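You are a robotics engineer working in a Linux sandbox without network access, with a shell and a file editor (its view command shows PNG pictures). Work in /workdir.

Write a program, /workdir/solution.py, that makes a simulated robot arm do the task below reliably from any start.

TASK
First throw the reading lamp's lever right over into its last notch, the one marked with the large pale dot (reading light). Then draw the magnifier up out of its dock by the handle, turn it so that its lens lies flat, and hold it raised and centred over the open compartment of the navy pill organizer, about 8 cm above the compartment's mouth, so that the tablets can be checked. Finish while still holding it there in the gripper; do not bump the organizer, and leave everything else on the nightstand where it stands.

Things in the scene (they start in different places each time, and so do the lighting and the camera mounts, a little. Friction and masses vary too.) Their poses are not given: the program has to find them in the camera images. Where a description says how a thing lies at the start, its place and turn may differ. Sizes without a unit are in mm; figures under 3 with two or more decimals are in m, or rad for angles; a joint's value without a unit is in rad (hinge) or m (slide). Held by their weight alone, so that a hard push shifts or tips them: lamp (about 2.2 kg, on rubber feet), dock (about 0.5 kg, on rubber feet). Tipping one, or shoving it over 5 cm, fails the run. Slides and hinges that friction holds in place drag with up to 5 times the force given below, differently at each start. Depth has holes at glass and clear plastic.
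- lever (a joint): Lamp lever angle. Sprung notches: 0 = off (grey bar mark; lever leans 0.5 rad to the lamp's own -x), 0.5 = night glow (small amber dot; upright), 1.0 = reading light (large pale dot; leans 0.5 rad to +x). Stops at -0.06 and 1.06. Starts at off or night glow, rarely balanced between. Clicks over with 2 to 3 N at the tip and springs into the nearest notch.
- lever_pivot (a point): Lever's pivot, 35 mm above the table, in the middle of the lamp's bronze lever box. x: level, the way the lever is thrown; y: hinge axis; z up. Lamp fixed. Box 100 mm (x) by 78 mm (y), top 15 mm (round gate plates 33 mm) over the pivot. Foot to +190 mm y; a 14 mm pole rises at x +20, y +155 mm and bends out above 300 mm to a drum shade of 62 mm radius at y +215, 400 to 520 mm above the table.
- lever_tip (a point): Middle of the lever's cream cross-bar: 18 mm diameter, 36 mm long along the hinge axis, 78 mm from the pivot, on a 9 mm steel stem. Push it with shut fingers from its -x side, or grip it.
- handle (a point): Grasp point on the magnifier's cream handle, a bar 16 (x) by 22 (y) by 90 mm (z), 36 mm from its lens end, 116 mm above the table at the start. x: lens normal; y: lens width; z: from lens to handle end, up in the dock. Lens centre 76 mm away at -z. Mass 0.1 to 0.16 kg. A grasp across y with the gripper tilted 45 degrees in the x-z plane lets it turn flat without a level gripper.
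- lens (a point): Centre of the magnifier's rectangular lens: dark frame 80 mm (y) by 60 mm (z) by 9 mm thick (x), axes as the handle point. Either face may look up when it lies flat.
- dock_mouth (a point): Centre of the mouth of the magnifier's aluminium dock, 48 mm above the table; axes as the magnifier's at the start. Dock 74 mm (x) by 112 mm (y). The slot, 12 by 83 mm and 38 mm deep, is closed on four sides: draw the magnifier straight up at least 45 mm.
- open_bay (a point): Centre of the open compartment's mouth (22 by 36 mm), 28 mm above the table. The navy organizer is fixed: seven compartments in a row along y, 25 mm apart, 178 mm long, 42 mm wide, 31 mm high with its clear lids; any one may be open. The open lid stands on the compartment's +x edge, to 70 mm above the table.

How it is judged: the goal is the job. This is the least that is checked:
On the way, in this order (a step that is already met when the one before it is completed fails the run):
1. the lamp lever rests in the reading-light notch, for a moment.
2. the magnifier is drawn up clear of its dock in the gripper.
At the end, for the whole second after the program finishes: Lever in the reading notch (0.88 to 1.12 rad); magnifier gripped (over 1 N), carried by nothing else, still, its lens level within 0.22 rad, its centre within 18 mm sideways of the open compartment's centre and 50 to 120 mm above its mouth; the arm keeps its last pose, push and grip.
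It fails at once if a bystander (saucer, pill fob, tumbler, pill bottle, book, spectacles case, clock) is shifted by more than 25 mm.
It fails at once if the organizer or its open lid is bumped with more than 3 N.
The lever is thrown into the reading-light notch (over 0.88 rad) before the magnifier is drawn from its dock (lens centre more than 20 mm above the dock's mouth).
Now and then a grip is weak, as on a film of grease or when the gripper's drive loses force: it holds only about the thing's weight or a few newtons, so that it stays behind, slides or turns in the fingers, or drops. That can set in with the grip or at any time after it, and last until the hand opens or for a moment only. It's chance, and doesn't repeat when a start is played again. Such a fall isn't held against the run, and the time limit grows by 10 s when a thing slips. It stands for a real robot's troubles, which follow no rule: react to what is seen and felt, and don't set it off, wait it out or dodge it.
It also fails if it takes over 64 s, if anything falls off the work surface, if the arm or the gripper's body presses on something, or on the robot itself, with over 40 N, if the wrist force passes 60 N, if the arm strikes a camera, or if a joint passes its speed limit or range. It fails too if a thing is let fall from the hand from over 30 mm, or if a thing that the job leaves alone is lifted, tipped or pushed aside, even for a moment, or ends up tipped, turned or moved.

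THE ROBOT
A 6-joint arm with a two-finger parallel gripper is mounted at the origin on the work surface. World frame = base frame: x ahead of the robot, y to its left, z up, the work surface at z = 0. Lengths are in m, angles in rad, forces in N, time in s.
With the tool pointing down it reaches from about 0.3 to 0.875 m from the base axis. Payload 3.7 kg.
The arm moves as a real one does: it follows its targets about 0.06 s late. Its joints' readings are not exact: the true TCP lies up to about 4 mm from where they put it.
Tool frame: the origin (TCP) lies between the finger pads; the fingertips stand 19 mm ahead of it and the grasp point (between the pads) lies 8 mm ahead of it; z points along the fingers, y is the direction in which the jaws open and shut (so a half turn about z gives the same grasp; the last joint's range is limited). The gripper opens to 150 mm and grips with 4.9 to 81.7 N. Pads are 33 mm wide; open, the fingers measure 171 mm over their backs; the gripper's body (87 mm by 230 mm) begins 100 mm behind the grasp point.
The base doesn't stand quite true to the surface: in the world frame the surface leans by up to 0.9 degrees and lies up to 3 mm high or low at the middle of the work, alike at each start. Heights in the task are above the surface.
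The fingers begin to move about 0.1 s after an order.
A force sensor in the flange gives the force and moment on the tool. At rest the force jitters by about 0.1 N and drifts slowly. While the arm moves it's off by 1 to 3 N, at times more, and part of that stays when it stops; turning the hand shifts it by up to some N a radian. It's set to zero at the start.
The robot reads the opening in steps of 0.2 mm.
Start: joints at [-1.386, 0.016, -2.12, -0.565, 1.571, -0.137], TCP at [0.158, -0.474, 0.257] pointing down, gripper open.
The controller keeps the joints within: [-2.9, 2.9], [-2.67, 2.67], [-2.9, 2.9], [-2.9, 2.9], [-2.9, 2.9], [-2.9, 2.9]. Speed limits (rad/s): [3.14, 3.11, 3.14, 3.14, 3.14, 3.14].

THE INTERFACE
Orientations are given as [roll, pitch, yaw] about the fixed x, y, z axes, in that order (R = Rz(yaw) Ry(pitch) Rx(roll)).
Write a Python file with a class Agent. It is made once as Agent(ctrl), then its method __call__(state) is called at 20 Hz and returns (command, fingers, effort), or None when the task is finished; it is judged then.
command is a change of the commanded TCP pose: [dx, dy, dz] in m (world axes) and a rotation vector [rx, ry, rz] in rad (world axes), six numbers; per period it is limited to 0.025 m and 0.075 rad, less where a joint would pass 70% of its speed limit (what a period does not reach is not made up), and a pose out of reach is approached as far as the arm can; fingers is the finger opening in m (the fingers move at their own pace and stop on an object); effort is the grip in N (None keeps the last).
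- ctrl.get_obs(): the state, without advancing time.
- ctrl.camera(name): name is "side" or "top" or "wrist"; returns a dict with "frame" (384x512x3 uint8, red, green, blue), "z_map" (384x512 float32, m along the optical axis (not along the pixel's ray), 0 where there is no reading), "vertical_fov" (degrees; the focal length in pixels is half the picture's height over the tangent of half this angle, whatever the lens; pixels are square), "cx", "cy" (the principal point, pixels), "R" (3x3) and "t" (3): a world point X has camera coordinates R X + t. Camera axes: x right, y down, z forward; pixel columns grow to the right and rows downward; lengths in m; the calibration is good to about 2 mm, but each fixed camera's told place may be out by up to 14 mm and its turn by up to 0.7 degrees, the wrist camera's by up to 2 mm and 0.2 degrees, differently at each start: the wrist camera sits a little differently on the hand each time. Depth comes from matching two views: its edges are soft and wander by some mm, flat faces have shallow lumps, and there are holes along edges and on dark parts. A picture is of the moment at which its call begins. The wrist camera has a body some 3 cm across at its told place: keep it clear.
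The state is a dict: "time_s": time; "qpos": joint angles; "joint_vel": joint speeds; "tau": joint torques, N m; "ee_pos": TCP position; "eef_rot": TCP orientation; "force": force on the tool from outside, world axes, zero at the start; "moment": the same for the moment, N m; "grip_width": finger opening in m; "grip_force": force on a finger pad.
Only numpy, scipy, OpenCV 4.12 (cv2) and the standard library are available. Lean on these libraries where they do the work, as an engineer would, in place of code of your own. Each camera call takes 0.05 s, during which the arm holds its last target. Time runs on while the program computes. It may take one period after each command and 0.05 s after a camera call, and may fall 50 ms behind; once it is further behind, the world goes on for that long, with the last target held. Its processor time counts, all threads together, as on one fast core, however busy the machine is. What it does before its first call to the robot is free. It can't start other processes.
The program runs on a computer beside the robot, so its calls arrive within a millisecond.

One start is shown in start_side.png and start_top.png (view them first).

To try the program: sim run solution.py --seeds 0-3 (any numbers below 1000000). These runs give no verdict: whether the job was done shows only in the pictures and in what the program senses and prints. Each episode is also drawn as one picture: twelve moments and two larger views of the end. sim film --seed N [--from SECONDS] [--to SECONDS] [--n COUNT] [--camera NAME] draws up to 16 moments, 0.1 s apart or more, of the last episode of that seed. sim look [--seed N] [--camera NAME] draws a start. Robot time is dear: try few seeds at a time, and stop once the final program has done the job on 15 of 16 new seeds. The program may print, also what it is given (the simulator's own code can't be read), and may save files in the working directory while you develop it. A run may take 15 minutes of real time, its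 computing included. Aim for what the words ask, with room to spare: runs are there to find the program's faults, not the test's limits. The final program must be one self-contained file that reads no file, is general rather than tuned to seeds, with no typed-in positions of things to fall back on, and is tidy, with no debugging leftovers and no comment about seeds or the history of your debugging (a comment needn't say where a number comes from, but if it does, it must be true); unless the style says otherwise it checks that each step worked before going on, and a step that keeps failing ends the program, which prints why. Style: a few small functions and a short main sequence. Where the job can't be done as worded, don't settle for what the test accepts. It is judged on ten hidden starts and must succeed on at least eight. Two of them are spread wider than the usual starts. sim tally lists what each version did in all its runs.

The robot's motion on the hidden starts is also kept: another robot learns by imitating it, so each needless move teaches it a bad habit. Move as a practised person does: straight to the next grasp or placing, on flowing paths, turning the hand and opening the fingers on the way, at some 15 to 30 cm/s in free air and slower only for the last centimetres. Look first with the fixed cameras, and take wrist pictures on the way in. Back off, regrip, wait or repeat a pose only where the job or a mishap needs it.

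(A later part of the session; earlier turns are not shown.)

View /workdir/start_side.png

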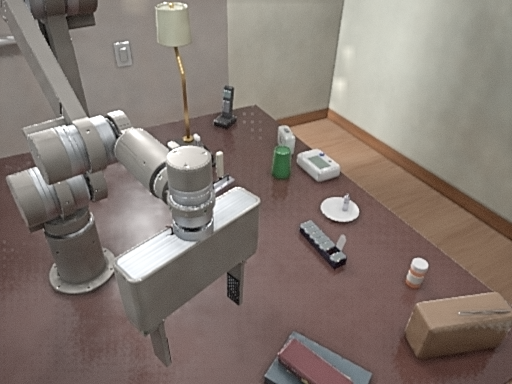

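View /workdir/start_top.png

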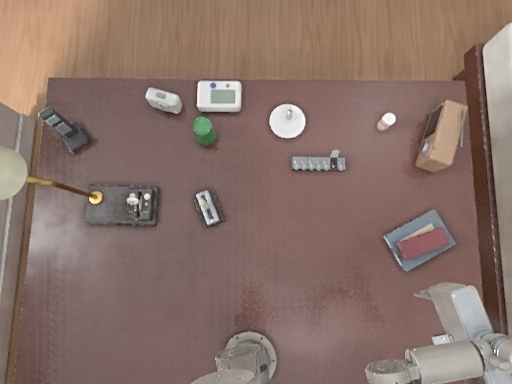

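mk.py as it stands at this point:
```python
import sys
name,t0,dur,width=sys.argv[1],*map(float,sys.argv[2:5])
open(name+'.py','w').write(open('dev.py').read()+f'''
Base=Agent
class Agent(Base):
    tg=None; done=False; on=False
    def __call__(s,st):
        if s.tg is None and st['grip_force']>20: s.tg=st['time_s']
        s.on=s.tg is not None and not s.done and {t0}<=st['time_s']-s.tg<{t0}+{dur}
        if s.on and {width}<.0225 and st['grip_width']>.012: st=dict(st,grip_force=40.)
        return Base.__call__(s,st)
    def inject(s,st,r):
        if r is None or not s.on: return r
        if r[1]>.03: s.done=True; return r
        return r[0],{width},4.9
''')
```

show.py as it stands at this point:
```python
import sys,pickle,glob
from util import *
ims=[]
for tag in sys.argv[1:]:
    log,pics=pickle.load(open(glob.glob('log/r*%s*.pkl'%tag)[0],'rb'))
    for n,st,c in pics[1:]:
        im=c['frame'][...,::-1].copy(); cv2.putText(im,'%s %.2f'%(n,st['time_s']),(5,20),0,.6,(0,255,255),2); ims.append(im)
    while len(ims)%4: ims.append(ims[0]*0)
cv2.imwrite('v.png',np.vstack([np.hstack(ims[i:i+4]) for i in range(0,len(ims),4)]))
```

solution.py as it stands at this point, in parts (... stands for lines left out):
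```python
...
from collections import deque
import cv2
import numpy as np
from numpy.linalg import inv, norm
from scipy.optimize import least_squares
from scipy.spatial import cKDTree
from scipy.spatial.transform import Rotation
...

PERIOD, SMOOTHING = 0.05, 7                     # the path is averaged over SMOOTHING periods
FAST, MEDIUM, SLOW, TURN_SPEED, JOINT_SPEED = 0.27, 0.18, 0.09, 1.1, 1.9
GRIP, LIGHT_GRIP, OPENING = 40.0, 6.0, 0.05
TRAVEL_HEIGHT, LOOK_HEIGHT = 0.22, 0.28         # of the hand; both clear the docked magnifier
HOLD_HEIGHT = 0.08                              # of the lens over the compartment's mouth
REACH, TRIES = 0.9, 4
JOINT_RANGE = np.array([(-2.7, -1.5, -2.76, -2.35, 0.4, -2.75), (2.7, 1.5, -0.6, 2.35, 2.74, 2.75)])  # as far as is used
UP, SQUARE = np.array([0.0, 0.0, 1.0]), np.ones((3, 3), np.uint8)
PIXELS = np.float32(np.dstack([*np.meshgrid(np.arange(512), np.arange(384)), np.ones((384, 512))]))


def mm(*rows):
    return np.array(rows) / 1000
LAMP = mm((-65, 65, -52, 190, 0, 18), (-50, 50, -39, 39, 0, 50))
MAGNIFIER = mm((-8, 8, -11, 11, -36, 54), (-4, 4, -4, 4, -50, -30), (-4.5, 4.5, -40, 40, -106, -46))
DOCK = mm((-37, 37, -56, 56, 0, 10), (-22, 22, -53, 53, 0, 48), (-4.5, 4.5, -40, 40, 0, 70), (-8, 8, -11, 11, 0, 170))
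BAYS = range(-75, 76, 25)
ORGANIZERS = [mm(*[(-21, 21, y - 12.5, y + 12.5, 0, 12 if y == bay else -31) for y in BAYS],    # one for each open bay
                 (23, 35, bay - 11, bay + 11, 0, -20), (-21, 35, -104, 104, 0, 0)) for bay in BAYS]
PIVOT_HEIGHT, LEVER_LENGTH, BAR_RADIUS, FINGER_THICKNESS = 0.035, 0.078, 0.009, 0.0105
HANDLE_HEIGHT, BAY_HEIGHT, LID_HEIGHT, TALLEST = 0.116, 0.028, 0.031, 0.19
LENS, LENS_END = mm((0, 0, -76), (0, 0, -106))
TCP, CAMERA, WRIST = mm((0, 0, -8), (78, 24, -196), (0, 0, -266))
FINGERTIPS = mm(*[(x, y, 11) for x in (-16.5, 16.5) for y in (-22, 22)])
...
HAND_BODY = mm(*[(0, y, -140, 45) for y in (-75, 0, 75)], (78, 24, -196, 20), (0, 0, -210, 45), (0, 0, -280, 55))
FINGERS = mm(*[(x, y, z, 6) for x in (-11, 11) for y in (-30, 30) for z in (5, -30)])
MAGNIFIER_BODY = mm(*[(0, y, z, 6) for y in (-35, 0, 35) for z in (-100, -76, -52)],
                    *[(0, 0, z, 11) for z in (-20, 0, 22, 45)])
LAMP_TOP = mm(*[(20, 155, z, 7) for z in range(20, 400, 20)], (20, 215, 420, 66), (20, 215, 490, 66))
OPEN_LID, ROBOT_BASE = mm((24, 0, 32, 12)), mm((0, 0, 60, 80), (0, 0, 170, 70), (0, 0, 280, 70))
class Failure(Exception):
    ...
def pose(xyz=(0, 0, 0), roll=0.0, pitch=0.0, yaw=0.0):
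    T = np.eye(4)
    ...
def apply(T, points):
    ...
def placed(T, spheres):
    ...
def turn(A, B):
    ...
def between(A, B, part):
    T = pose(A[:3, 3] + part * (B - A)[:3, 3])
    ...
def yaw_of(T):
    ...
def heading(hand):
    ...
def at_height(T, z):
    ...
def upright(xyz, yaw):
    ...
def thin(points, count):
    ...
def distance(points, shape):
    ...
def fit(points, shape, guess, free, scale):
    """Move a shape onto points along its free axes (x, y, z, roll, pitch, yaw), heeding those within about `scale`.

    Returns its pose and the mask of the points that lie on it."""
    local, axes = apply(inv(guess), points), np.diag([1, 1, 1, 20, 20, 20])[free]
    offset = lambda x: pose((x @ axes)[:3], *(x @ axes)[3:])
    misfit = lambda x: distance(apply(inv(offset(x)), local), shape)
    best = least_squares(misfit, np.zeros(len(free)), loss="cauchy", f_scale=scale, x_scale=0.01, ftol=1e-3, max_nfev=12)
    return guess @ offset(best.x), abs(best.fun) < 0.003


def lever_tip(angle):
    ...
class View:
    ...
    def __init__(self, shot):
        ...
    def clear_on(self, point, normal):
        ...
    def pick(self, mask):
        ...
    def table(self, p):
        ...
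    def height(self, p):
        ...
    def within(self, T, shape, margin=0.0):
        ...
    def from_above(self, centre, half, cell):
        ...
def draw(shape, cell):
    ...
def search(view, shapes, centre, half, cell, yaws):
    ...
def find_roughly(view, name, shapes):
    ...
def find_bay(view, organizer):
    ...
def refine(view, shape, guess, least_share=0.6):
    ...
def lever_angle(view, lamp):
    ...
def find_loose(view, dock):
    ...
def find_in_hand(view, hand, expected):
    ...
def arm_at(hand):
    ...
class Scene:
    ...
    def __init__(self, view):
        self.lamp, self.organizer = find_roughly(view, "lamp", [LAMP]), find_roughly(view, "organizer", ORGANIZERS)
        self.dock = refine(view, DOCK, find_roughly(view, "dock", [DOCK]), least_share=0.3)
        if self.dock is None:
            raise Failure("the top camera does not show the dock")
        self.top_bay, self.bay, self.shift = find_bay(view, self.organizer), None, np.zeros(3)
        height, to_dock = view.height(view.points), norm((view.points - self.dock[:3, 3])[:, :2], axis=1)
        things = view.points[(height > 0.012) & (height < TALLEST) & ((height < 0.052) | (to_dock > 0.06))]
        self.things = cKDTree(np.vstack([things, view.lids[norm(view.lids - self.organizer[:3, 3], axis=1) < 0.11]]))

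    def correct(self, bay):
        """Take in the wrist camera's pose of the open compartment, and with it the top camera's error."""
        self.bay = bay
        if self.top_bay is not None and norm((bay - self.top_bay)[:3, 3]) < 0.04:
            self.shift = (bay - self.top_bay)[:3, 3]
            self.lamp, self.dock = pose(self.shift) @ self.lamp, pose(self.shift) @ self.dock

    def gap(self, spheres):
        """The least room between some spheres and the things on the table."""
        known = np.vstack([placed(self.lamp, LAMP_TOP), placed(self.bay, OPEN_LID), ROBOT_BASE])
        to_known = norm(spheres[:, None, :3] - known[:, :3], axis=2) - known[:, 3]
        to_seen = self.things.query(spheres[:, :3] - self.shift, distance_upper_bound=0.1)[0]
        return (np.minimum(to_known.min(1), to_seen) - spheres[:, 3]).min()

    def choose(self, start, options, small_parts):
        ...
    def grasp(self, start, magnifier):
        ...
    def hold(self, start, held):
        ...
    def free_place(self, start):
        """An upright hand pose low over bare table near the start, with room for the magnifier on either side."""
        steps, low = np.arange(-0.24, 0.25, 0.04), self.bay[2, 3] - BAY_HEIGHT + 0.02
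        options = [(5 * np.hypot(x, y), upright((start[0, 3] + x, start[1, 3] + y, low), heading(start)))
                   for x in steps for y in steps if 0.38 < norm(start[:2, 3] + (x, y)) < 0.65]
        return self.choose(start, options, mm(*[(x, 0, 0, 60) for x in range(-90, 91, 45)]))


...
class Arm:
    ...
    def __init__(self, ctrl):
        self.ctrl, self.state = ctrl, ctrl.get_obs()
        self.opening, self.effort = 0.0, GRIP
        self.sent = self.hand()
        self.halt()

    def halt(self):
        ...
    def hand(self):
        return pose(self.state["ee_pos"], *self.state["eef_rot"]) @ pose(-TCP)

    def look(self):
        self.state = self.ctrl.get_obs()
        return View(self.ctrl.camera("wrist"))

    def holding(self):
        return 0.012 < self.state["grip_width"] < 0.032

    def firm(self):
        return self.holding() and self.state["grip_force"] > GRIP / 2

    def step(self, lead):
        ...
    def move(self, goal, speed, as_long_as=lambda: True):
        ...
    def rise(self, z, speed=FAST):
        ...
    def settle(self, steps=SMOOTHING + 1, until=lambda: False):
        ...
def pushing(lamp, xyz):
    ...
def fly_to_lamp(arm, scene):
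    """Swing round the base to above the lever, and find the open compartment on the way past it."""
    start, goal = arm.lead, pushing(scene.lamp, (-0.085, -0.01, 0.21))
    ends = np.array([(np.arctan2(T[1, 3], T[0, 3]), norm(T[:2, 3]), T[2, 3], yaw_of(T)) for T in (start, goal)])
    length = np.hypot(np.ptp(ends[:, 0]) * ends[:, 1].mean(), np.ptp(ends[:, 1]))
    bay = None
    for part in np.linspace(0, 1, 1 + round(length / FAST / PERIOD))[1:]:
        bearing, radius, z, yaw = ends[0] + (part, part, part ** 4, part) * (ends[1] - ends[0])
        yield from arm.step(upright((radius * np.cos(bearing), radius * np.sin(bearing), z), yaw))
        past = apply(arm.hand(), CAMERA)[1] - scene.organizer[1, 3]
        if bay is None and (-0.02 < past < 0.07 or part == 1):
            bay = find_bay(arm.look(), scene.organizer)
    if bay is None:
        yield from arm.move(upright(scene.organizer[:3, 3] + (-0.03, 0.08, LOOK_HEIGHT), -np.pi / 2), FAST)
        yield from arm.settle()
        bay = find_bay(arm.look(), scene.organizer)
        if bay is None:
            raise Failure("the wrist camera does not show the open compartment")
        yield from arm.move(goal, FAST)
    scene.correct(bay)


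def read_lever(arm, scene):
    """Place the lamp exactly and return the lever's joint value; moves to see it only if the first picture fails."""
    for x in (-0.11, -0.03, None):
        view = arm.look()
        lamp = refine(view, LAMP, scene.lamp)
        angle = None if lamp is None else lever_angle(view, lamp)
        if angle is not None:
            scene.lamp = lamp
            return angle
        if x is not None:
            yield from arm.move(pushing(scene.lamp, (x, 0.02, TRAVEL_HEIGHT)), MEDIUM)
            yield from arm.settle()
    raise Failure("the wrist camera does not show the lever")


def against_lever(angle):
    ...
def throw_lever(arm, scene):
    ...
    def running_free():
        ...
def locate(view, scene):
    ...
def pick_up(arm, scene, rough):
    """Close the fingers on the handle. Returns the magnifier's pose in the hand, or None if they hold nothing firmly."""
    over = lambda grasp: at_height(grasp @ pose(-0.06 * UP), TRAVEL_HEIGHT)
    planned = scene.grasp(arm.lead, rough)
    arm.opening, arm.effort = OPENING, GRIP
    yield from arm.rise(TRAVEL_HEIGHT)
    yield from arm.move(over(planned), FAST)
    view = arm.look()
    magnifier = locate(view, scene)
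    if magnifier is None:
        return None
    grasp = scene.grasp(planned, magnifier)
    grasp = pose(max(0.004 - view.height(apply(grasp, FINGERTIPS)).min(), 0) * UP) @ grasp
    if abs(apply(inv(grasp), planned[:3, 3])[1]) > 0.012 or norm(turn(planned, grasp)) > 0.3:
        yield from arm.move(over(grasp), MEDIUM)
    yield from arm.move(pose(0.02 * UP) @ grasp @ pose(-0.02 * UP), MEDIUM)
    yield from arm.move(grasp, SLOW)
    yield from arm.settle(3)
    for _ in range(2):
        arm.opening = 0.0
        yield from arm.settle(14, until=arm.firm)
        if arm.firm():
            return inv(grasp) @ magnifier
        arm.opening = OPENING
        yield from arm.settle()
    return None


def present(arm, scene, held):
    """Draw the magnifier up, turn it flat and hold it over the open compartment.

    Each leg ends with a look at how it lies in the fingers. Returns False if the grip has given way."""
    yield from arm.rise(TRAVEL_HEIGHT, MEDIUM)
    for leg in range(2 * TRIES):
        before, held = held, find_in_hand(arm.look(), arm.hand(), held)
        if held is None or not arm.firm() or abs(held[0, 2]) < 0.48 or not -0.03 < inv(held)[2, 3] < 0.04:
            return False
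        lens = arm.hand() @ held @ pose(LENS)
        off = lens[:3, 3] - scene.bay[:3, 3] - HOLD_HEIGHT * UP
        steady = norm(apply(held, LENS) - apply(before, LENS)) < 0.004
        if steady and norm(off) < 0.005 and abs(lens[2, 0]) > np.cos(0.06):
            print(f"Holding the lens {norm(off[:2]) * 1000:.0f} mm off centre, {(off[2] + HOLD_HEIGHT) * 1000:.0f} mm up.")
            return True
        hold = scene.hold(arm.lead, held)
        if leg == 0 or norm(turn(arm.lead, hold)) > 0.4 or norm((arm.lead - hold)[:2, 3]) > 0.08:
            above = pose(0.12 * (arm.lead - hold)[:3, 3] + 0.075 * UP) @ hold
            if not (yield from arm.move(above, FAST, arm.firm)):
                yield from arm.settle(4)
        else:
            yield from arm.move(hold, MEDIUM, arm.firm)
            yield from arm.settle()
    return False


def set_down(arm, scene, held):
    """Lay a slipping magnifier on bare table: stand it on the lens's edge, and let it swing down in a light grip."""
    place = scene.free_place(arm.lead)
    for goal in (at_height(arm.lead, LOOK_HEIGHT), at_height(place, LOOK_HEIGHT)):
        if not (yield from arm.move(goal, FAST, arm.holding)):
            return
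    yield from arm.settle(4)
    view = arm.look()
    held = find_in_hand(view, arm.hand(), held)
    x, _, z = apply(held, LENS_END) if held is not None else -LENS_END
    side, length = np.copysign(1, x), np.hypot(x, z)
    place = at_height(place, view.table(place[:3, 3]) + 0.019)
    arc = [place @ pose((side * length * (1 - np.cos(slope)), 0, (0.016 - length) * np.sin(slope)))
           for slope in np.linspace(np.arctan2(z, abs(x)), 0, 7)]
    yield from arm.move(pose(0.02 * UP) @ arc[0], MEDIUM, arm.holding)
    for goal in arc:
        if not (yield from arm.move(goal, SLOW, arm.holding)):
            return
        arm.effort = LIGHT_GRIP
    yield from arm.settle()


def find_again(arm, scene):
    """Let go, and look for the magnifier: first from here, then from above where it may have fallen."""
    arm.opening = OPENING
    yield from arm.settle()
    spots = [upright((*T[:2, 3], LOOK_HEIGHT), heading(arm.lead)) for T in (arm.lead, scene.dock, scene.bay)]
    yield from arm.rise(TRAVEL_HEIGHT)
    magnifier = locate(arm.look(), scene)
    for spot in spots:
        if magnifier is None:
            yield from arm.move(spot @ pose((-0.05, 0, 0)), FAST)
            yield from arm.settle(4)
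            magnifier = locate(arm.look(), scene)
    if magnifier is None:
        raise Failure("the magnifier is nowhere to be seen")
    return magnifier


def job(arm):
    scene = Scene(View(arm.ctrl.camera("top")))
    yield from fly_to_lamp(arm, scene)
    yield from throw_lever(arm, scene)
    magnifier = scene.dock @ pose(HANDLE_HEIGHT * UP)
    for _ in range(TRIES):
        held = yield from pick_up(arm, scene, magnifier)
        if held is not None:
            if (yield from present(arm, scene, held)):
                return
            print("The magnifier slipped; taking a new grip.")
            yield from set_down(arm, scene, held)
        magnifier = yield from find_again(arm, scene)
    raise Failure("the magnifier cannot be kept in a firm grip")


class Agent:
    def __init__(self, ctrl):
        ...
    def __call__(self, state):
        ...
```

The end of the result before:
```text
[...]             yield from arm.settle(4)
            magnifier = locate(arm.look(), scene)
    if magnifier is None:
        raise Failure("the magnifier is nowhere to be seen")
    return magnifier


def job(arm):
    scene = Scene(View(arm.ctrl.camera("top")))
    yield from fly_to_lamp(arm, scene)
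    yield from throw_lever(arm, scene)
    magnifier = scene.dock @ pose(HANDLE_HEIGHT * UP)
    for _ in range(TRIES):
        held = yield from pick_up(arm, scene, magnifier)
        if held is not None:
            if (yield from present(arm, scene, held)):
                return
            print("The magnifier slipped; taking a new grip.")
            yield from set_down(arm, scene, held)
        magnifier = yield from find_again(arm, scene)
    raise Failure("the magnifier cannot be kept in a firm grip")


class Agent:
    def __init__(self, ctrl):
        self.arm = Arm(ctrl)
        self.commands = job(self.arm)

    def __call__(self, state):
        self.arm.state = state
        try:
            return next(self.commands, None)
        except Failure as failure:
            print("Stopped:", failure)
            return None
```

```bash
cd /workdir; python3 - <<'E'
s=open('solution.py').read()
def rep(a,b,n=1):
    global s
    assert s.count(a)==n,(a,s.count(a))
    s=s.replace(a,b)
def span(a,b,new):
    global s
    i=s.index(a); j=s.index(b,i); s=s[:i]+new+s[j:]
rep('''JOINT_RANGE = np.array([(-2.7, -1.5, -2.76, -2.35, 0.4, -2.75), (2.7, 1.5, -0.6, 2.35, 2.74, 2.75)])  # as far as is used''',
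'''JOINT_RANGE = np.array([(-2.7, -1.5, -2.76, -2.35, 0.4, -2.75),      # the part of it that poses are chosen from
                        (2.7, 1.5, -0.6, 2.35, 2.74, 2.75)])''')
rep('''loss="cauchy", f_scale=scale, x_scale=0.01, ftol=1e-3, max_nfev=12)''','''loss="cauchy", f_scale=scale, x_scale=0.01,
                         ftol=1e-3, max_nfev=12)''')
rep('''        self.opening, self.effort = 0.0, GRIP
''','''        self.opening, self.effort = 0.0, GRIP
        self.held = None        # the magnifier's pose in the hand, as last seen
''')
rep('''    def holding(self):''','''    def look_in_hand(self):
        """Bring `held` up to date; returns whether the magnifier was seen."""
        held = find_in_hand(self.look(), self.hand(), self.held)
        if held is not None:
            self.held = held
        return held is not None

    def holding(self):''')
rep('''"""Close the fingers on the handle. Returns the magnifier's pose in the hand, or None if they hold nothing firmly."""''','''"""Close the fingers on the handle; returns whether they hold it firmly."""''')
rep('''    if magnifier is None:
        return None
    grasp''','''    if magnifier is None:
        return False
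    grasp''')
rep('''            return inv(grasp) @ magnifier
        arm.opening = OPENING
        yield from arm.settle()
    return None
''','''            arm.held = inv(grasp) @ magnifier
            return True
        arm.opening = OPENING
        yield from arm.settle()
    return False
''')
span("def present(","def find_again",'''def present(arm, scene):
    """Draw the magnifier up, turn it flat and hold it over the open compartment.

    Each leg ends with a look at how it lies in the fingers. Returns False if the grip has given way."""
    slipped_since = lambda held: norm(apply(arm.held, LENS) - apply(held, LENS))
    grasped = arm.held
    yield from arm.rise(TRAVEL_HEIGHT, MEDIUM)
    for leg in range(2 * TRIES):
        before = arm.held
        if not (arm.look_in_hand() and arm.firm() and slipped_since(grasped) < 0.016):
            return False
        lens = arm.hand() @ arm.held @ pose(LENS)
        x, y, z = lens[:3, 3] - scene.bay[:3, 3]
        if slipped_since(before) < 0.004 and norm((x, y, z - HOLD_HEIGHT)) < 0.005 and abs(lens[2, 0]) > np.cos(0.06):
            print(f"Holding the lens {np.hypot(x, y) * 1000:.0f} mm off centre, {z * 1000:.0f} mm up.")
            return True
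        hold = scene.hold(arm.lead, arm.held)
        if leg == 0 or norm(turn(arm.lead, hold)) > 0.4 or norm((arm.lead - hold)[:2, 3]) > 0.08:
            above = pose(0.12 * (arm.lead - hold)[:3, 3] + 0.075 * UP) @ hold
            if not (yield from arm.move(above, FAST, arm.firm)):
                yield from arm.settle(4)
        else:
            yield from arm.move(hold, MEDIUM, arm.firm)
            yield from arm.settle()
    return False


def set_down(arm, scene):
    """Put a slipping magnifier down: back into the slot if it has not left it, else on the table."""
    raised = (inv(scene.dock) @ arm.hand() @ arm.held)[:3, 3] - HANDLE_HEIGHT * UP
    if norm(raised[:2]) < 0.008 and raised[2] < 0.025:
        arm.halt()
        arm.effort = LIGHT_GRIP
        yield from arm.move(at_height(arm.lead, arm.hand()[2, 3] - raised[2]), SLOW)
    else:
        yield from lay_on_table(arm, scene)


def lay_on_table(arm, scene):
    """Stand the magnifier on its lens's edge at a bare place, and let it swing down flat in a light grip."""
    place = scene.free_place(arm.lead)
    for goal in (at_height(arm.lead, LOOK_HEIGHT), at_height(place, LOOK_HEIGHT)):
        if not (yield from arm.move(goal, FAST, arm.holding)):
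            return
    yield from arm.settle(4)
    arm.look_in_hand()
    x, _, z = apply(arm.held, LENS_END)
    side, length = np.copysign(1, x), np.hypot(x, z)
    arc = [place @ pose((side * length * (1 - np.cos(slope)), 0, (0.016 - length) * np.sin(slope)))
           for slope in np.linspace(np.arctan2(z, abs(x)), 0, 7)]
    yield from arm.move(pose(0.02 * UP) @ arc[0], MEDIUM, arm.holding)
    for goal in arc:
        if not (yield from arm.move(goal, SLOW, arm.holding)):
            return
        arm.effort = LIGHT_GRIP


''')
rep('''    arm.opening = OPENING
    yield from arm.settle()
    spots''','''    yield from arm.settle(4)
    arm.opening = OPENING
    yield from arm.settle(6)
    spots''')
span("        held = yield from pick_up","        magnifier = yield from find_again",'''        if (yield from pick_up(arm, scene, magnifier)):
            if (yield from present(arm, scene)):
                return
            print("The magnifier slipped; taking a new grip.")
            yield from set_down(arm, scene)
''')
span("        steps, low = ","        return self.choose(start, options, mm(",'''        steps = np.arange(-0.24, 0.25, 0.04)
        spots = [start[:2, 3] + (x, y) for x in steps for y in steps if 0.38 < norm(start[:2, 3] + (x, y)) < 0.65]
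        options = [(5 * norm(spot - start[:2, 3]), upright((*spot, self.table(spot) + 0.02), heading(start)))
                   for spot in spots]
''')
rep('''    def gap(self''','''    def table(self, xy):
        return self.bay[2, 3] - BAY_HEIGHT + self.slope @ (xy - self.bay[:2, 3])

    def gap(self''')
rep('''    def correct(self, bay):
        """Take in the wrist camera's pose of the open compartment, and with it the top camera's error."""
        self.bay = bay
        if self''','''    def find_bay(self, view):
        """Place the open compartment by a wrist picture, and with it the table and the top camera's error."""
        self.bay, self.slope = find_bay(view, self.organizer), view.plane[:2]
        if self.bay is not None and self''')
rep("norm((bay - self.top_bay)","norm((self.bay - self.top_bay)"); rep("(bay - self.top_bay)[:3, 3]\n","(self.bay - self.top_bay)[:3, 3]\n")
rep("def find_bay(self, view):","def place_bay(self, view):")
rep("self.top_bay, self.bay, self.shift = find_bay(view, self.organizer), None, np.zeros(3)","self.top_bay, self.shift = find_bay(view, self.organizer), np.zeros(3)\n        self.bay = self.slope = None")
span("    bay = None\n    for part","def read_lever",'''    for part in np.linspace(0, 1, 1 + round(length / FAST / PERIOD))[1:]:
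        bearing, radius, z, yaw = ends[0] + (part, part, part ** 4, part) * (ends[1] - ends[0])
        yield from arm.step(upright((radius * np.cos(bearing), radius * np.sin(bearing), z), yaw))
        past = apply(arm.hand(), CAMERA)[1] - scene.organizer[1, 3]
        if scene.bay is None and (-0.02 < past < 0.07 or part == 1):
            scene.place_bay(arm.look())
    if scene.bay is None:
        yield from arm.move(upright(scene.organizer[:3, 3] + (-0.03, 0.08, LOOK_HEIGHT), -np.pi / 2), FAST)
        yield from arm.settle()
        scene.place_bay(arm.look())
        if scene.bay is None:
            raise Failure("the wrist camera does not show the open compartment")
        yield from arm.move(goal, FAST)


''')
open('solution.py','w').write(s)
E
awk 'length>120{print NR": "length}' solution.py
python3 mk.py inj_stay 0.0 0.45 0.024; python3 mk.py inj_drop 0.95 0.4 0.032;  python3 mk.py inj_late 2.5 99 0.0219;python3 mk.py inj_drop2 2.6 0.4 0.032
(sim run inj_stay.py --seeds 100; sim run inj_drop.py --seeds 101,102; sim run inj_late.py --seeds 103; sim run inj_drop2.py --seeds 104) | grep -v -E " (refine|find_bay|hold) |stalls|before/after"
```

```text
seed 100: ran (18.63 s, 0.18 s of it while the program computed)
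  peaks (forces smoothed over 0.04 s; joint_speed as a share of its limit): {'wrist_N': 29.15, 'joint_speed': 0.42}
  printed:
    4.73 lever_angle 0.53  (3ms)
    6.28 lever_angle 1.00  (4ms)
    The lever stands at 1.00 rad.
    6.28 grasp [ 0.5456 -0.1487  0.1201] z[ 0.08 -0.7  -0.71] yaw -1.46 gap 0.145 q [-0.06  0.68 -2.3  -1.58  0.8   1.34] (3ms)
    8.48 grasp [ 0.5466 -0.1483  0.1174] z[ 0.11 -0.7  -0.71] yaw -1.42 gap 0.142 q [-0.06  0.72 -2.32 -1.68  0.81  1.27] (11ms)
    10.38 find_in_hand  ang -0.805 slide 0.0661 lens [ 0.5466 -0.1465  0.0413] lvl 1.552 (28ms)
    The magnifier slipped; taking a new grip.
    log 1799217839_32079
    log 1799217839_32079
    log 1799217839_32079
    log 1799217840_32079
    log 1799217840_32079
    log 1799217840_32079
    log 1799217840_32079
    log 1799217840_32079
    log 1799217840_32079
    11.18 find_loose None  (66ms)
    12.13 grasp [ 0.5467 -0.1447  0.119 ] z[ 0.12 -0.7  -0.71] yaw -1.41 gap 0.141 q [-0.05  0.72 -2.33 -1.69  0.81  1.27] (3ms)
    12.88 grasp [ 0.5482 -0.1475  0.1179] z[ 0.11 -0.7  -0.71] yaw -1.41 gap 0.142 q [-0.06  0.72 -2.32 -1.68  0.81  1.27] (3ms)
    14.78 find_in_hand  ang -0.799 slide 0.0003 lens [ 0.5482 -0.1472  0.1072] lvl 1.557 (43ms)
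    16.23 find_in_hand  ang -0.802 slide 0.0002 lens [0.4972 0.0376 0.1894] lvl 0.225 (23ms)
    17.18 find_in_hand  ang -0.801 slide 0.0002 lens [0.4836 0.0766 0.114 ] lvl 0.002 (15ms)
    Holding the lens 1 mm off centre, 80 mm up.
    log 1799217850_32079
seed 100 drawn, picture: /workdir/pics/film_48_100.png
1 run
seed 101: ran (16.63 s, 0.43 s of it while the program computed)
  peaks (forces smoothed over 0.04 s; joint_speed as a share of its limit): {'wrist_N': 4.55, 'joint_speed': 0.55}
  printed:
    3.86 lever_angle 0.43  (0ms)
    5.51 lever_angle 0.99  (3ms)
    The lever stands at 0.99 rad.
    5.51 grasp [0.4725 0.122  0.119 ] z[-0.34  0.62 -0.71] yaw -1.07 gap 0.133 q [-0.2   0.39 -2.   -0.24  2.14  0.7 ] (3ms)
    6.51 grasp [0.4795 0.1205 0.1218] z[-0.3   0.64 -0.71] yaw -1.13 gap 0.132 q [-0.21  0.38 -2.02 -0.29  2.17  0.75] (3ms)
    8.41 find_in_hand  ang 0.769 slide -0.0003 lens [0.4801 0.1193 0.1088] lvl 1.555 (23ms)
    9.11 find_in_hand  ang 0.624 slide 0.0535 lens [0.4739 0.0605 0.0835] lvl 1.289 (39ms)
    The magnifier slipped; taking a new grip.
    9.11 free_place [ 0.5907 -0.0485  0.0219] z[-0. -0. -1.] yaw -1.18 gap 0.060 q [-0.2   0.69 -2.1  -1.22  1.57  0.98] (39ms)
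    10.06 find_loose [0.3933 0.0704 0.0129] z[-0.62  0.78  0.05] yaw -1.09  (273ms)
    10.06 grasp [0.3935 0.0701 0.0199] z[-0.02  0.05 -1.  ] yaw -0.90 gap 0.061 q [-0.03  0.62 -2.69 -1.72  1.62  0.88] (7ms)
    10.68 find_loose [0.3933 0.0705 0.0133] z[-0.61  0.79  0.06] yaw -0.97  (95ms)
    10.68 grasp [0.3935 0.0701 0.0203] z[-0.03  0.05 -1.  ] yaw -0.92 gap 0.064 q [-0.03  0.6  -2.68 -1.68  1.62  0.89] (11ms)
    13.73 find_in_hand  ang 1.567 slide 0.0004 lens [0.4391 0.0097 0.173 ] lvl 0.064 (20ms)
    14.23 find_in_hand  ang 1.565 slide 0.0014 lens [ 0.4549 -0.0584  0.2048] lvl 0.027 (15ms)
    15.18 find_in_hand  ang 1.566 slide 0.0007 lens [ 0.4677 -0.1302  0.1081] lvl 0.001 (16ms)
    Holding the lens 2 mm off centre, 79 mm up.
    log 1799217874_1534
seed 102: ran (17.02 s, 0.33 s of it while the program computed)
  peaks (forces smoothed over 0.04 s; joint_speed as a share of its limit): {'wrist_N': 3.98, 'joint_speed': 0.34}
  printed:
    4.15 lever_angle 0.55  (0ms)
    5.75 lever_angle 0.99  (4ms)
    The lever stands at 0.99 rad.
    5.75 grasp [0.5542 0.1227 0.1243] z[ 0.08  0.7  -0.71] yaw -1.68 gap 0.203 q [-0.25  0.49 -2.25 -1.03  2.35  1.38] (3ms)
    6.85 grasp [0.5639 0.1171 0.1214] z[ 0.11  0.7  -0.71] yaw -1.72 gap 0.203 q [-0.25  0.52 -2.25 -1.1   2.35  1.43] (4ms)
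    8.75 find_in_hand  ang 0.765 slide 0.0015 lens [0.5634 0.1167 0.1067] lvl 1.552 (19ms)
    9.40 find_in_hand  ang 0.614 slide 0.0584 lens [0.5406 0.0285 0.0822] lvl 1.353 (24ms)
    The magnifier slipped; taking a new grip.
    9.40 free_place [ 0.5406 -0.0797  0.0225] z[-0.  0. -1.] yaw -1.72 gap 0.170 q [-0.27  0.65 -2.25 -1.33  1.57  1.45] (15ms)
    10.35 find_loose [0.5403 0.0441 0.0188] z[0.12 0.99 0.11] yaw -1.73  (179ms)
    10.35 grasp [0.5402 0.0434 0.0258] z[ 0.02  0.11 -0.99] yaw -1.69 gap 0.194 q [-0.1   0.64 -2.28 -1.36  1.68  1.59] (3ms)
    10.72 find_loose [0.5402 0.0434 0.019 ] z[0.14 0.98 0.12] yaw -1.73  (195ms)
    10.72 grasp [0.54   0.0426 0.0259] z[ 0.02  0.11 -0.99] yaw -1.71 gap 0.194 q [-0.1   0.64 -2.29 -1.36  1.69  1.61] (7ms)
    13.72 find_in_hand  ang 1.574 slide 0.0002 lens [ 0.5288 -0.0317  0.1685] lvl 0.112 (19ms)
    14.62 find_in_hand  ang 1.574 slide 0.0007 lens [ 0.4796 -0.1957  0.1977] lvl 0.027 (15ms)
    15.57 find_in_hand  ang 1.575 slide -0.0000 lens [ 0.4559 -0.2747  0.108 ] lvl 0.002 (43ms)
    Holding the lens 1 mm off centre, 80 mm up.
    log 1799217873_1533
seed 101 drawn, picture: /workdir/pics/film_50_101.png
seed 102 drawn, picture: /workdir/pics/film_50_102.png
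2 run
seed 103: ran (24.14 s, 0.19 s of it while the program computed)
  peaks (forces smoothed over 0.04 s; joint_speed as a share of its limit): {'wrist_N': 3.64, 'joint_speed': 0.44}
  printed:
    4.49 lever_angle 0.46  (3ms)
    6.19 lever_angle 0.99  (3ms)
    The lever stands at 0.99 rad.
    6.19 grasp [ 0.6411 -0.3098  0.1102] z[ 0.14 -0.69 -0.71] yaw -1.37 gap 0.190 q [-0.32  0.94 -1.93 -1.77  0.91  0.89] (4ms)
    8.79 grasp [ 0.6368 -0.3118  0.1135] z[ 0.12 -0.7  -0.71] yaw -1.40 gap 0.194 q [-0.32  0.92 -1.94 -1.72  0.89  0.93] (3ms)
    10.79 find_in_hand  ang -0.795 slide -0.0014 lens [ 0.6371 -0.3114  0.1112] lvl 1.562 (20ms)
    12.24 find_in_hand  ang -0.796 slide -0.0015 lens [ 0.5759 -0.0027  0.1878] lvl 0.227 (15ms)
    13.24 find_in_hand  ang -0.792 slide -0.0014 lens [0.5594 0.0771 0.1115] lvl 0.005 (16ms)
    The magnifier slipped; taking a new grip.
    13.24 free_place [0.4524 0.0038 0.0225] z[-0. -0. -1.] yaw -1.40 gap 0.072 q [-0.14  0.61 -2.54 -1.58  1.57  1.26] (11ms)
    14.79 find_in_hand  ang -0.793 slide -0.0015 lens [0.45   0.0596 0.2317] lvl 0.728 (24ms)
    18.19 find_loose [0.4514 0.0015 0.0121] z[ 0.18 -0.98  0.04] yaw 1.49  (55ms)
    18.19 grasp [0.4515 0.0018 0.0191] z[-0.   -0.04 -1.  ] yaw -1.39 gap 0.067 q [-0.12  0.63 -2.54 -1.6   1.53  1.27] (3ms)
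    18.29 find_loose [0.45   0.0019 0.0118] z[ 0.17 -0.98  0.04] yaw 2.11  (67ms)
    18.29 grasp [0.4499 0.0022 0.0188] z[ 0.02 -0.04 -1.  ] yaw -1.40 gap 0.071 q [-0.13  0.65 -2.57 -1.68  1.54  1.27] (0ms)
    21.29 find_in_hand  ang -1.586 slide -0.0015 lens [0.4365 0.0753 0.1755] lvl 0.029 (20ms)
    21.74 find_in_hand  ang -1.585 slide -0.0006 lens [0.4904 0.076  0.2088] lvl 0.022 (12ms)
    22.69 find_in_hand  ang -1.587 slide -0.0010 lens [0.5596 0.0763 0.1119] lvl 0.001 (16ms)
    Holding the lens 1 mm off centre, 80 mm up.
    log 1799217905_4005
seed 103 drawn, picture: /workdir/pics/film_51_103.png
1 run
seed 104: ran (22.09 s, 0.24 s of it while the program computed)
  peaks (forces smoothed over 0.04 s; joint_speed as a share of its limit): {'wrist_N': 3.98, 'joint_speed': 0.52}
  printed:
    4.74 lever_angle 0.06  (0ms)
    6.74 lever_angle 0.97  (0ms)
    The lever stands at 0.97 rad.
    6.74 grasp [ 0.5985 -0.3925  0.1144] z[ 0.1  -0.7  -0.71] yaw -1.43 gap 0.284 q [-0.46  0.95 -1.94 -1.83  0.94  0.81] (3ms)
    9.89 grasp [ 0.5956 -0.3926  0.1137] z[ 0.08 -0.7  -0.71] yaw -1.45 gap 0.285 q [-0.46  0.95 -1.94 -1.82  0.94  0.83] (3ms)
    11.89 find_in_hand  ang -0.793 slide -0.0007 lens [ 0.5962 -0.3924  0.1109] lvl 1.565 (16ms)
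    13.34 find_in_hand  ang -0.794 slide -0.0008 lens [ 0.6158 -0.0064  0.1887] lvl 0.226 (16ms)
    14.34 find_in_hand None  (0ms)
    The magnifier slipped; taking a new grip.
    14.34 free_place [ 0.514  -0.0548  0.0228] z[-0. -0. -1.] yaw -1.45 gap 0.123 q [-0.24  0.63 -2.34 -1.4   1.57  1.21] (16ms)
    15.29 find_loose [0.6997 0.0067 0.023 ] z[ 0.92 -0.34 -0.21] yaw -0.36  (163ms)
    15.29 grasp [0.7011 0.0062 0.0299] z[-0.19  0.07 -0.98] yaw -0.35 gap 0.093 q [-0.11  0.82 -1.51 -0.56  1.62  0.24] (3ms)
    16.49 find_loose [0.6969 0.0109 0.0233] z[ 0.92 -0.33 -0.21] yaw -0.35  (80ms)
    16.49 grasp [0.6982 0.0105 0.0302] z[-0.19  0.07 -0.98] yaw -0.34 gap 0.090 q [-0.1   0.82 -1.52 -0.56  1.62  0.24] (3ms)
    19.39 find_in_hand  ang -1.573 slide -0.0013 lens [0.6282 0.0354 0.1938] lvl 0.207 (16ms)
    19.69 find_in_hand  ang -1.578 slide -0.0012 lens [0.6287 0.0505 0.2183] lvl 0.150 (16ms)
    20.64 find_in_hand  ang -1.579 slide -0.0018 lens [0.6253 0.0997 0.1132] lvl 0.001 (16ms)
    Holding the lens 0 mm off centre, 80 mm up.
    log 1799217931_5329
seed 104 drawn, picture: /workdir/pics/film_52_104.png
1 run
```

```bash
cd /workdir; python3 - <<'E'
s=open('solution.py').read()
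a='''        arm.effort = LIGHT_GRIP
        yield from arm.move(at_height(arm.lead, arm.hand()[2, 3] - raised[2]), SLOW)
'''
assert a in s
s=s.replace(a,'''        yield from arm.move(pose(min(0.01 - raised[2], 0) * UP) @ arm.lead, SLOW, arm.holding)
''')
open('solution.py','w').write(s)
E
sim run inj_stay.py --seeds 100 | grep -v -E " (refine|find_bay|hold) |stalls|before/after"; sim tally | tail -7
```

View /workdir/pics/film_52_104.png

```text
seed 100: ran (17.04 s, 0.19 s of it while the program computed)
  peaks (forces smoothed over 0.04 s; joint_speed as a share of its limit): {'wrist_N': 12.62, 'joint_speed': 0.37}
  printed:
    4.74 lever_angle 0.53  (0ms)
    6.29 lever_angle 0.99  (3ms)
    The lever stands at 0.99 rad.
    6.29 grasp [ 0.5459 -0.1483  0.1202] z[ 0.08 -0.7  -0.71] yaw -1.46 gap 0.145 q [-0.06  0.68 -2.3  -1.58  0.8   1.34] (3ms)
    8.49 grasp [ 0.5449 -0.1486  0.1174] z[ 0.11 -0.7  -0.71] yaw -1.41 gap 0.143 q [-0.06  0.73 -2.33 -1.7   0.81  1.26] (3ms)
    10.39 find_in_hand  ang -0.805 slide 0.0661 lens [ 0.5447 -0.1468  0.0412] lvl 1.552 (15ms)
    The magnifier slipped; taking a new grip.
    11.09 grasp [ 0.5567 -0.1482  0.1175] z[ 0.13 -0.7  -0.71] yaw -1.39 gap 0.145 q [-0.06  0.74 -2.3  -1.71  0.81  1.23] (3ms)
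    11.29 grasp [ 0.5501 -0.1468  0.1176] z[ 0.12 -0.7  -0.71] yaw -1.39 gap 0.143 q [-0.06  0.73 -2.32 -1.71  0.81  1.24] (3ms)
    13.19 find_in_hand  ang -0.803 slide -0.0004 lens [ 0.5498 -0.1457  0.1076] lvl 1.553 (16ms)
    14.64 find_in_hand  ang -0.803 slide -0.0005 lens [0.4977 0.0383 0.1895] lvl 0.226 (16ms)
    15.59 find_in_hand  ang -0.800 slide -0.0004 lens [0.4839 0.0773 0.1139] lvl 0.004 (16ms)
    Holding the lens 1 mm off centre, 80 mm up.
    log 1799217967_6626
seed 100 drawn, picture: /workdir/pics/film_53_100.png
1 run
version 11, lev.py: 1 runs, on seeds 10; peak wrist force 12 N, highest fall 0 mm, largest shift of a thing to be left alone 0 mm
version 12, inj_swing.py: 1 runs, on seeds 11; peak wrist force 5 N, highest fall 1 mm, largest shift of a thing to be left alone 0 mm
version 13, inj_stay.py: 2 runs, on seeds 100; peak wrist force 29 N, highest fall 1 mm, largest shift of a thing to be left alone 0 mm
version 14, inj_drop.py: 2 runs, on seeds 101-102; peak wrist force 4 N, highest fall 88 mm, largest shift of a thing to be left alone 0 mm
version 15, inj_late.py: 1 runs, on seeds 103; peak wrist force 4 N, highest fall 1 mm, largest shift of a thing to be left alone 0 mm
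version 16, inj_drop2.py: 1 runs, on seeds 104; peak wrist force 4 N, highest fall 35 mm, largest shift of a thing to be left alone 0 mm
The program as it stands hasn't run.
```

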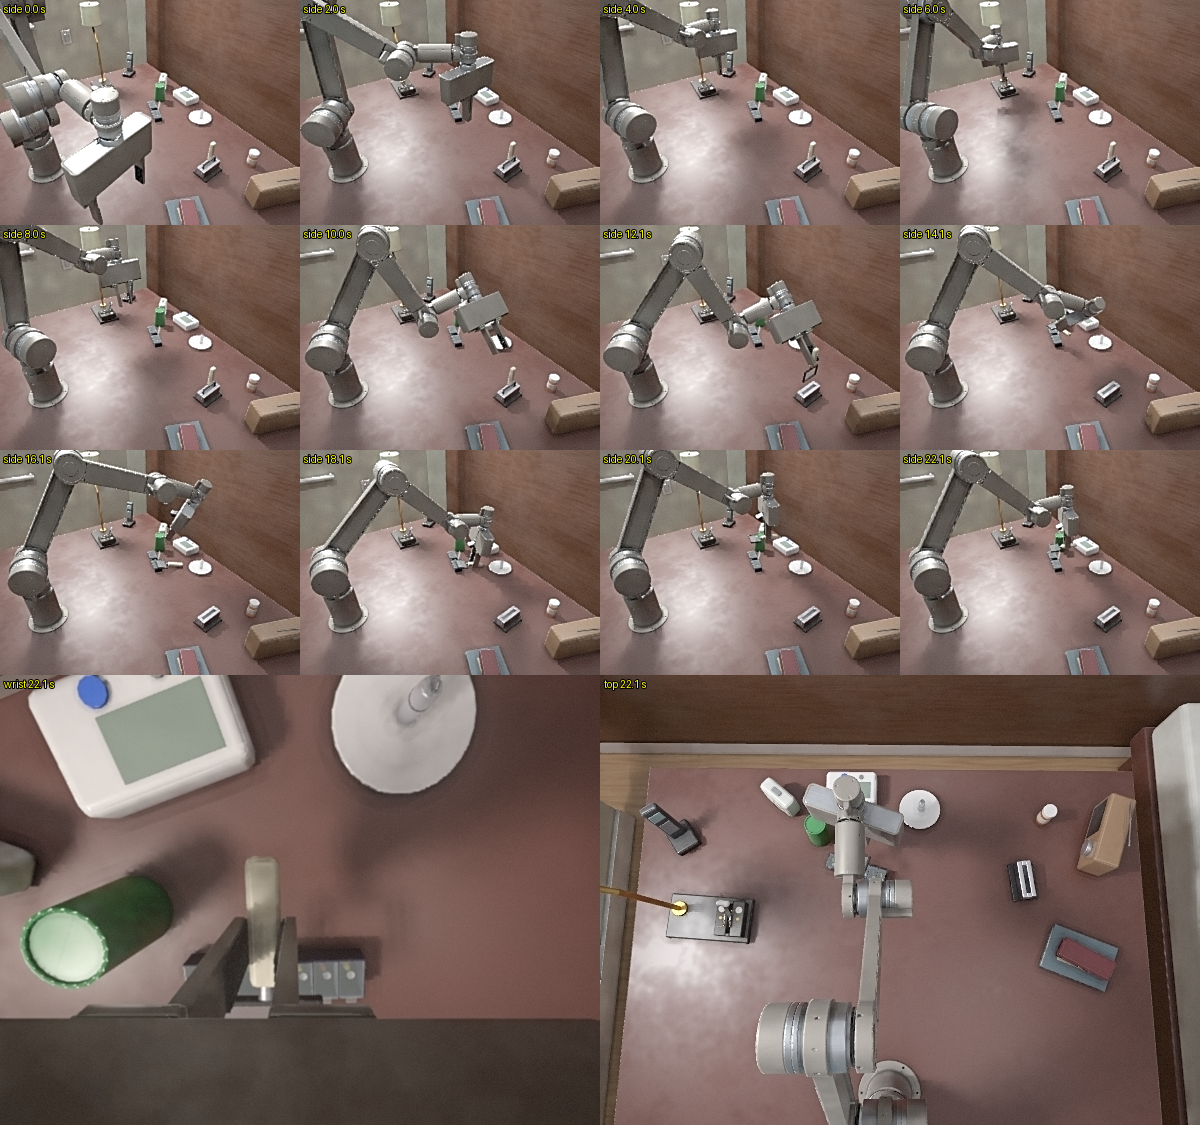

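```bash
cd /workdir; cat > t8.py <<'E'
from solution import *
import glob,pickle
np.set_printoptions(precision=4,suppress=True)
log,pics=pickle.load(open(glob.glob('log/r*6626*')[0],'rb')); sc=Scene(View(pics[0][2])); d0=refine(View(pics[4][2]),DOCK,sc.dock); print(d0[:3,3],yaw_of(d0))
for n,st,c in pics[6:8]:
    v=View(c); p=v.within(d0,DOCK,.03); h=v.height(p); print(st['time_s'],np.histogram(h,[0,.012,.052,.08,.175,.3])[0])
    for mode in(0,1):
        if mode: v.points=v.points[v.height(v.points)<.176]
        d=refine(v,DOCK,d0); print(mode,d[:3,3],yaw_of(d))
E
OPENBLAS_NUM_THREADS=1 python3 t8.py; python3 show.py 6626; python3 -c "
import cv2;i=cv2.imread('v.png');cv2.imwrite('v.png',i[384:768])"
```

View /workdir/v.png

```text
[ 0.5451 -0.1485  0.0011] -1.409395917538849
11.0917 [ 48 665 332 782 108]
0 [ 0.5567 -0.1482  0.0015] -1.3863992194340833
1 [ 0.5565 -0.1482  0.0015] -1.3917932321535083
11.2917 [  88 1117  329  707   10]
0 [ 0.5497 -0.1468  0.0015] -1.3899098504907537
1 [ 0.55   -0.1468  0.0015] -1.3936872152054725
```

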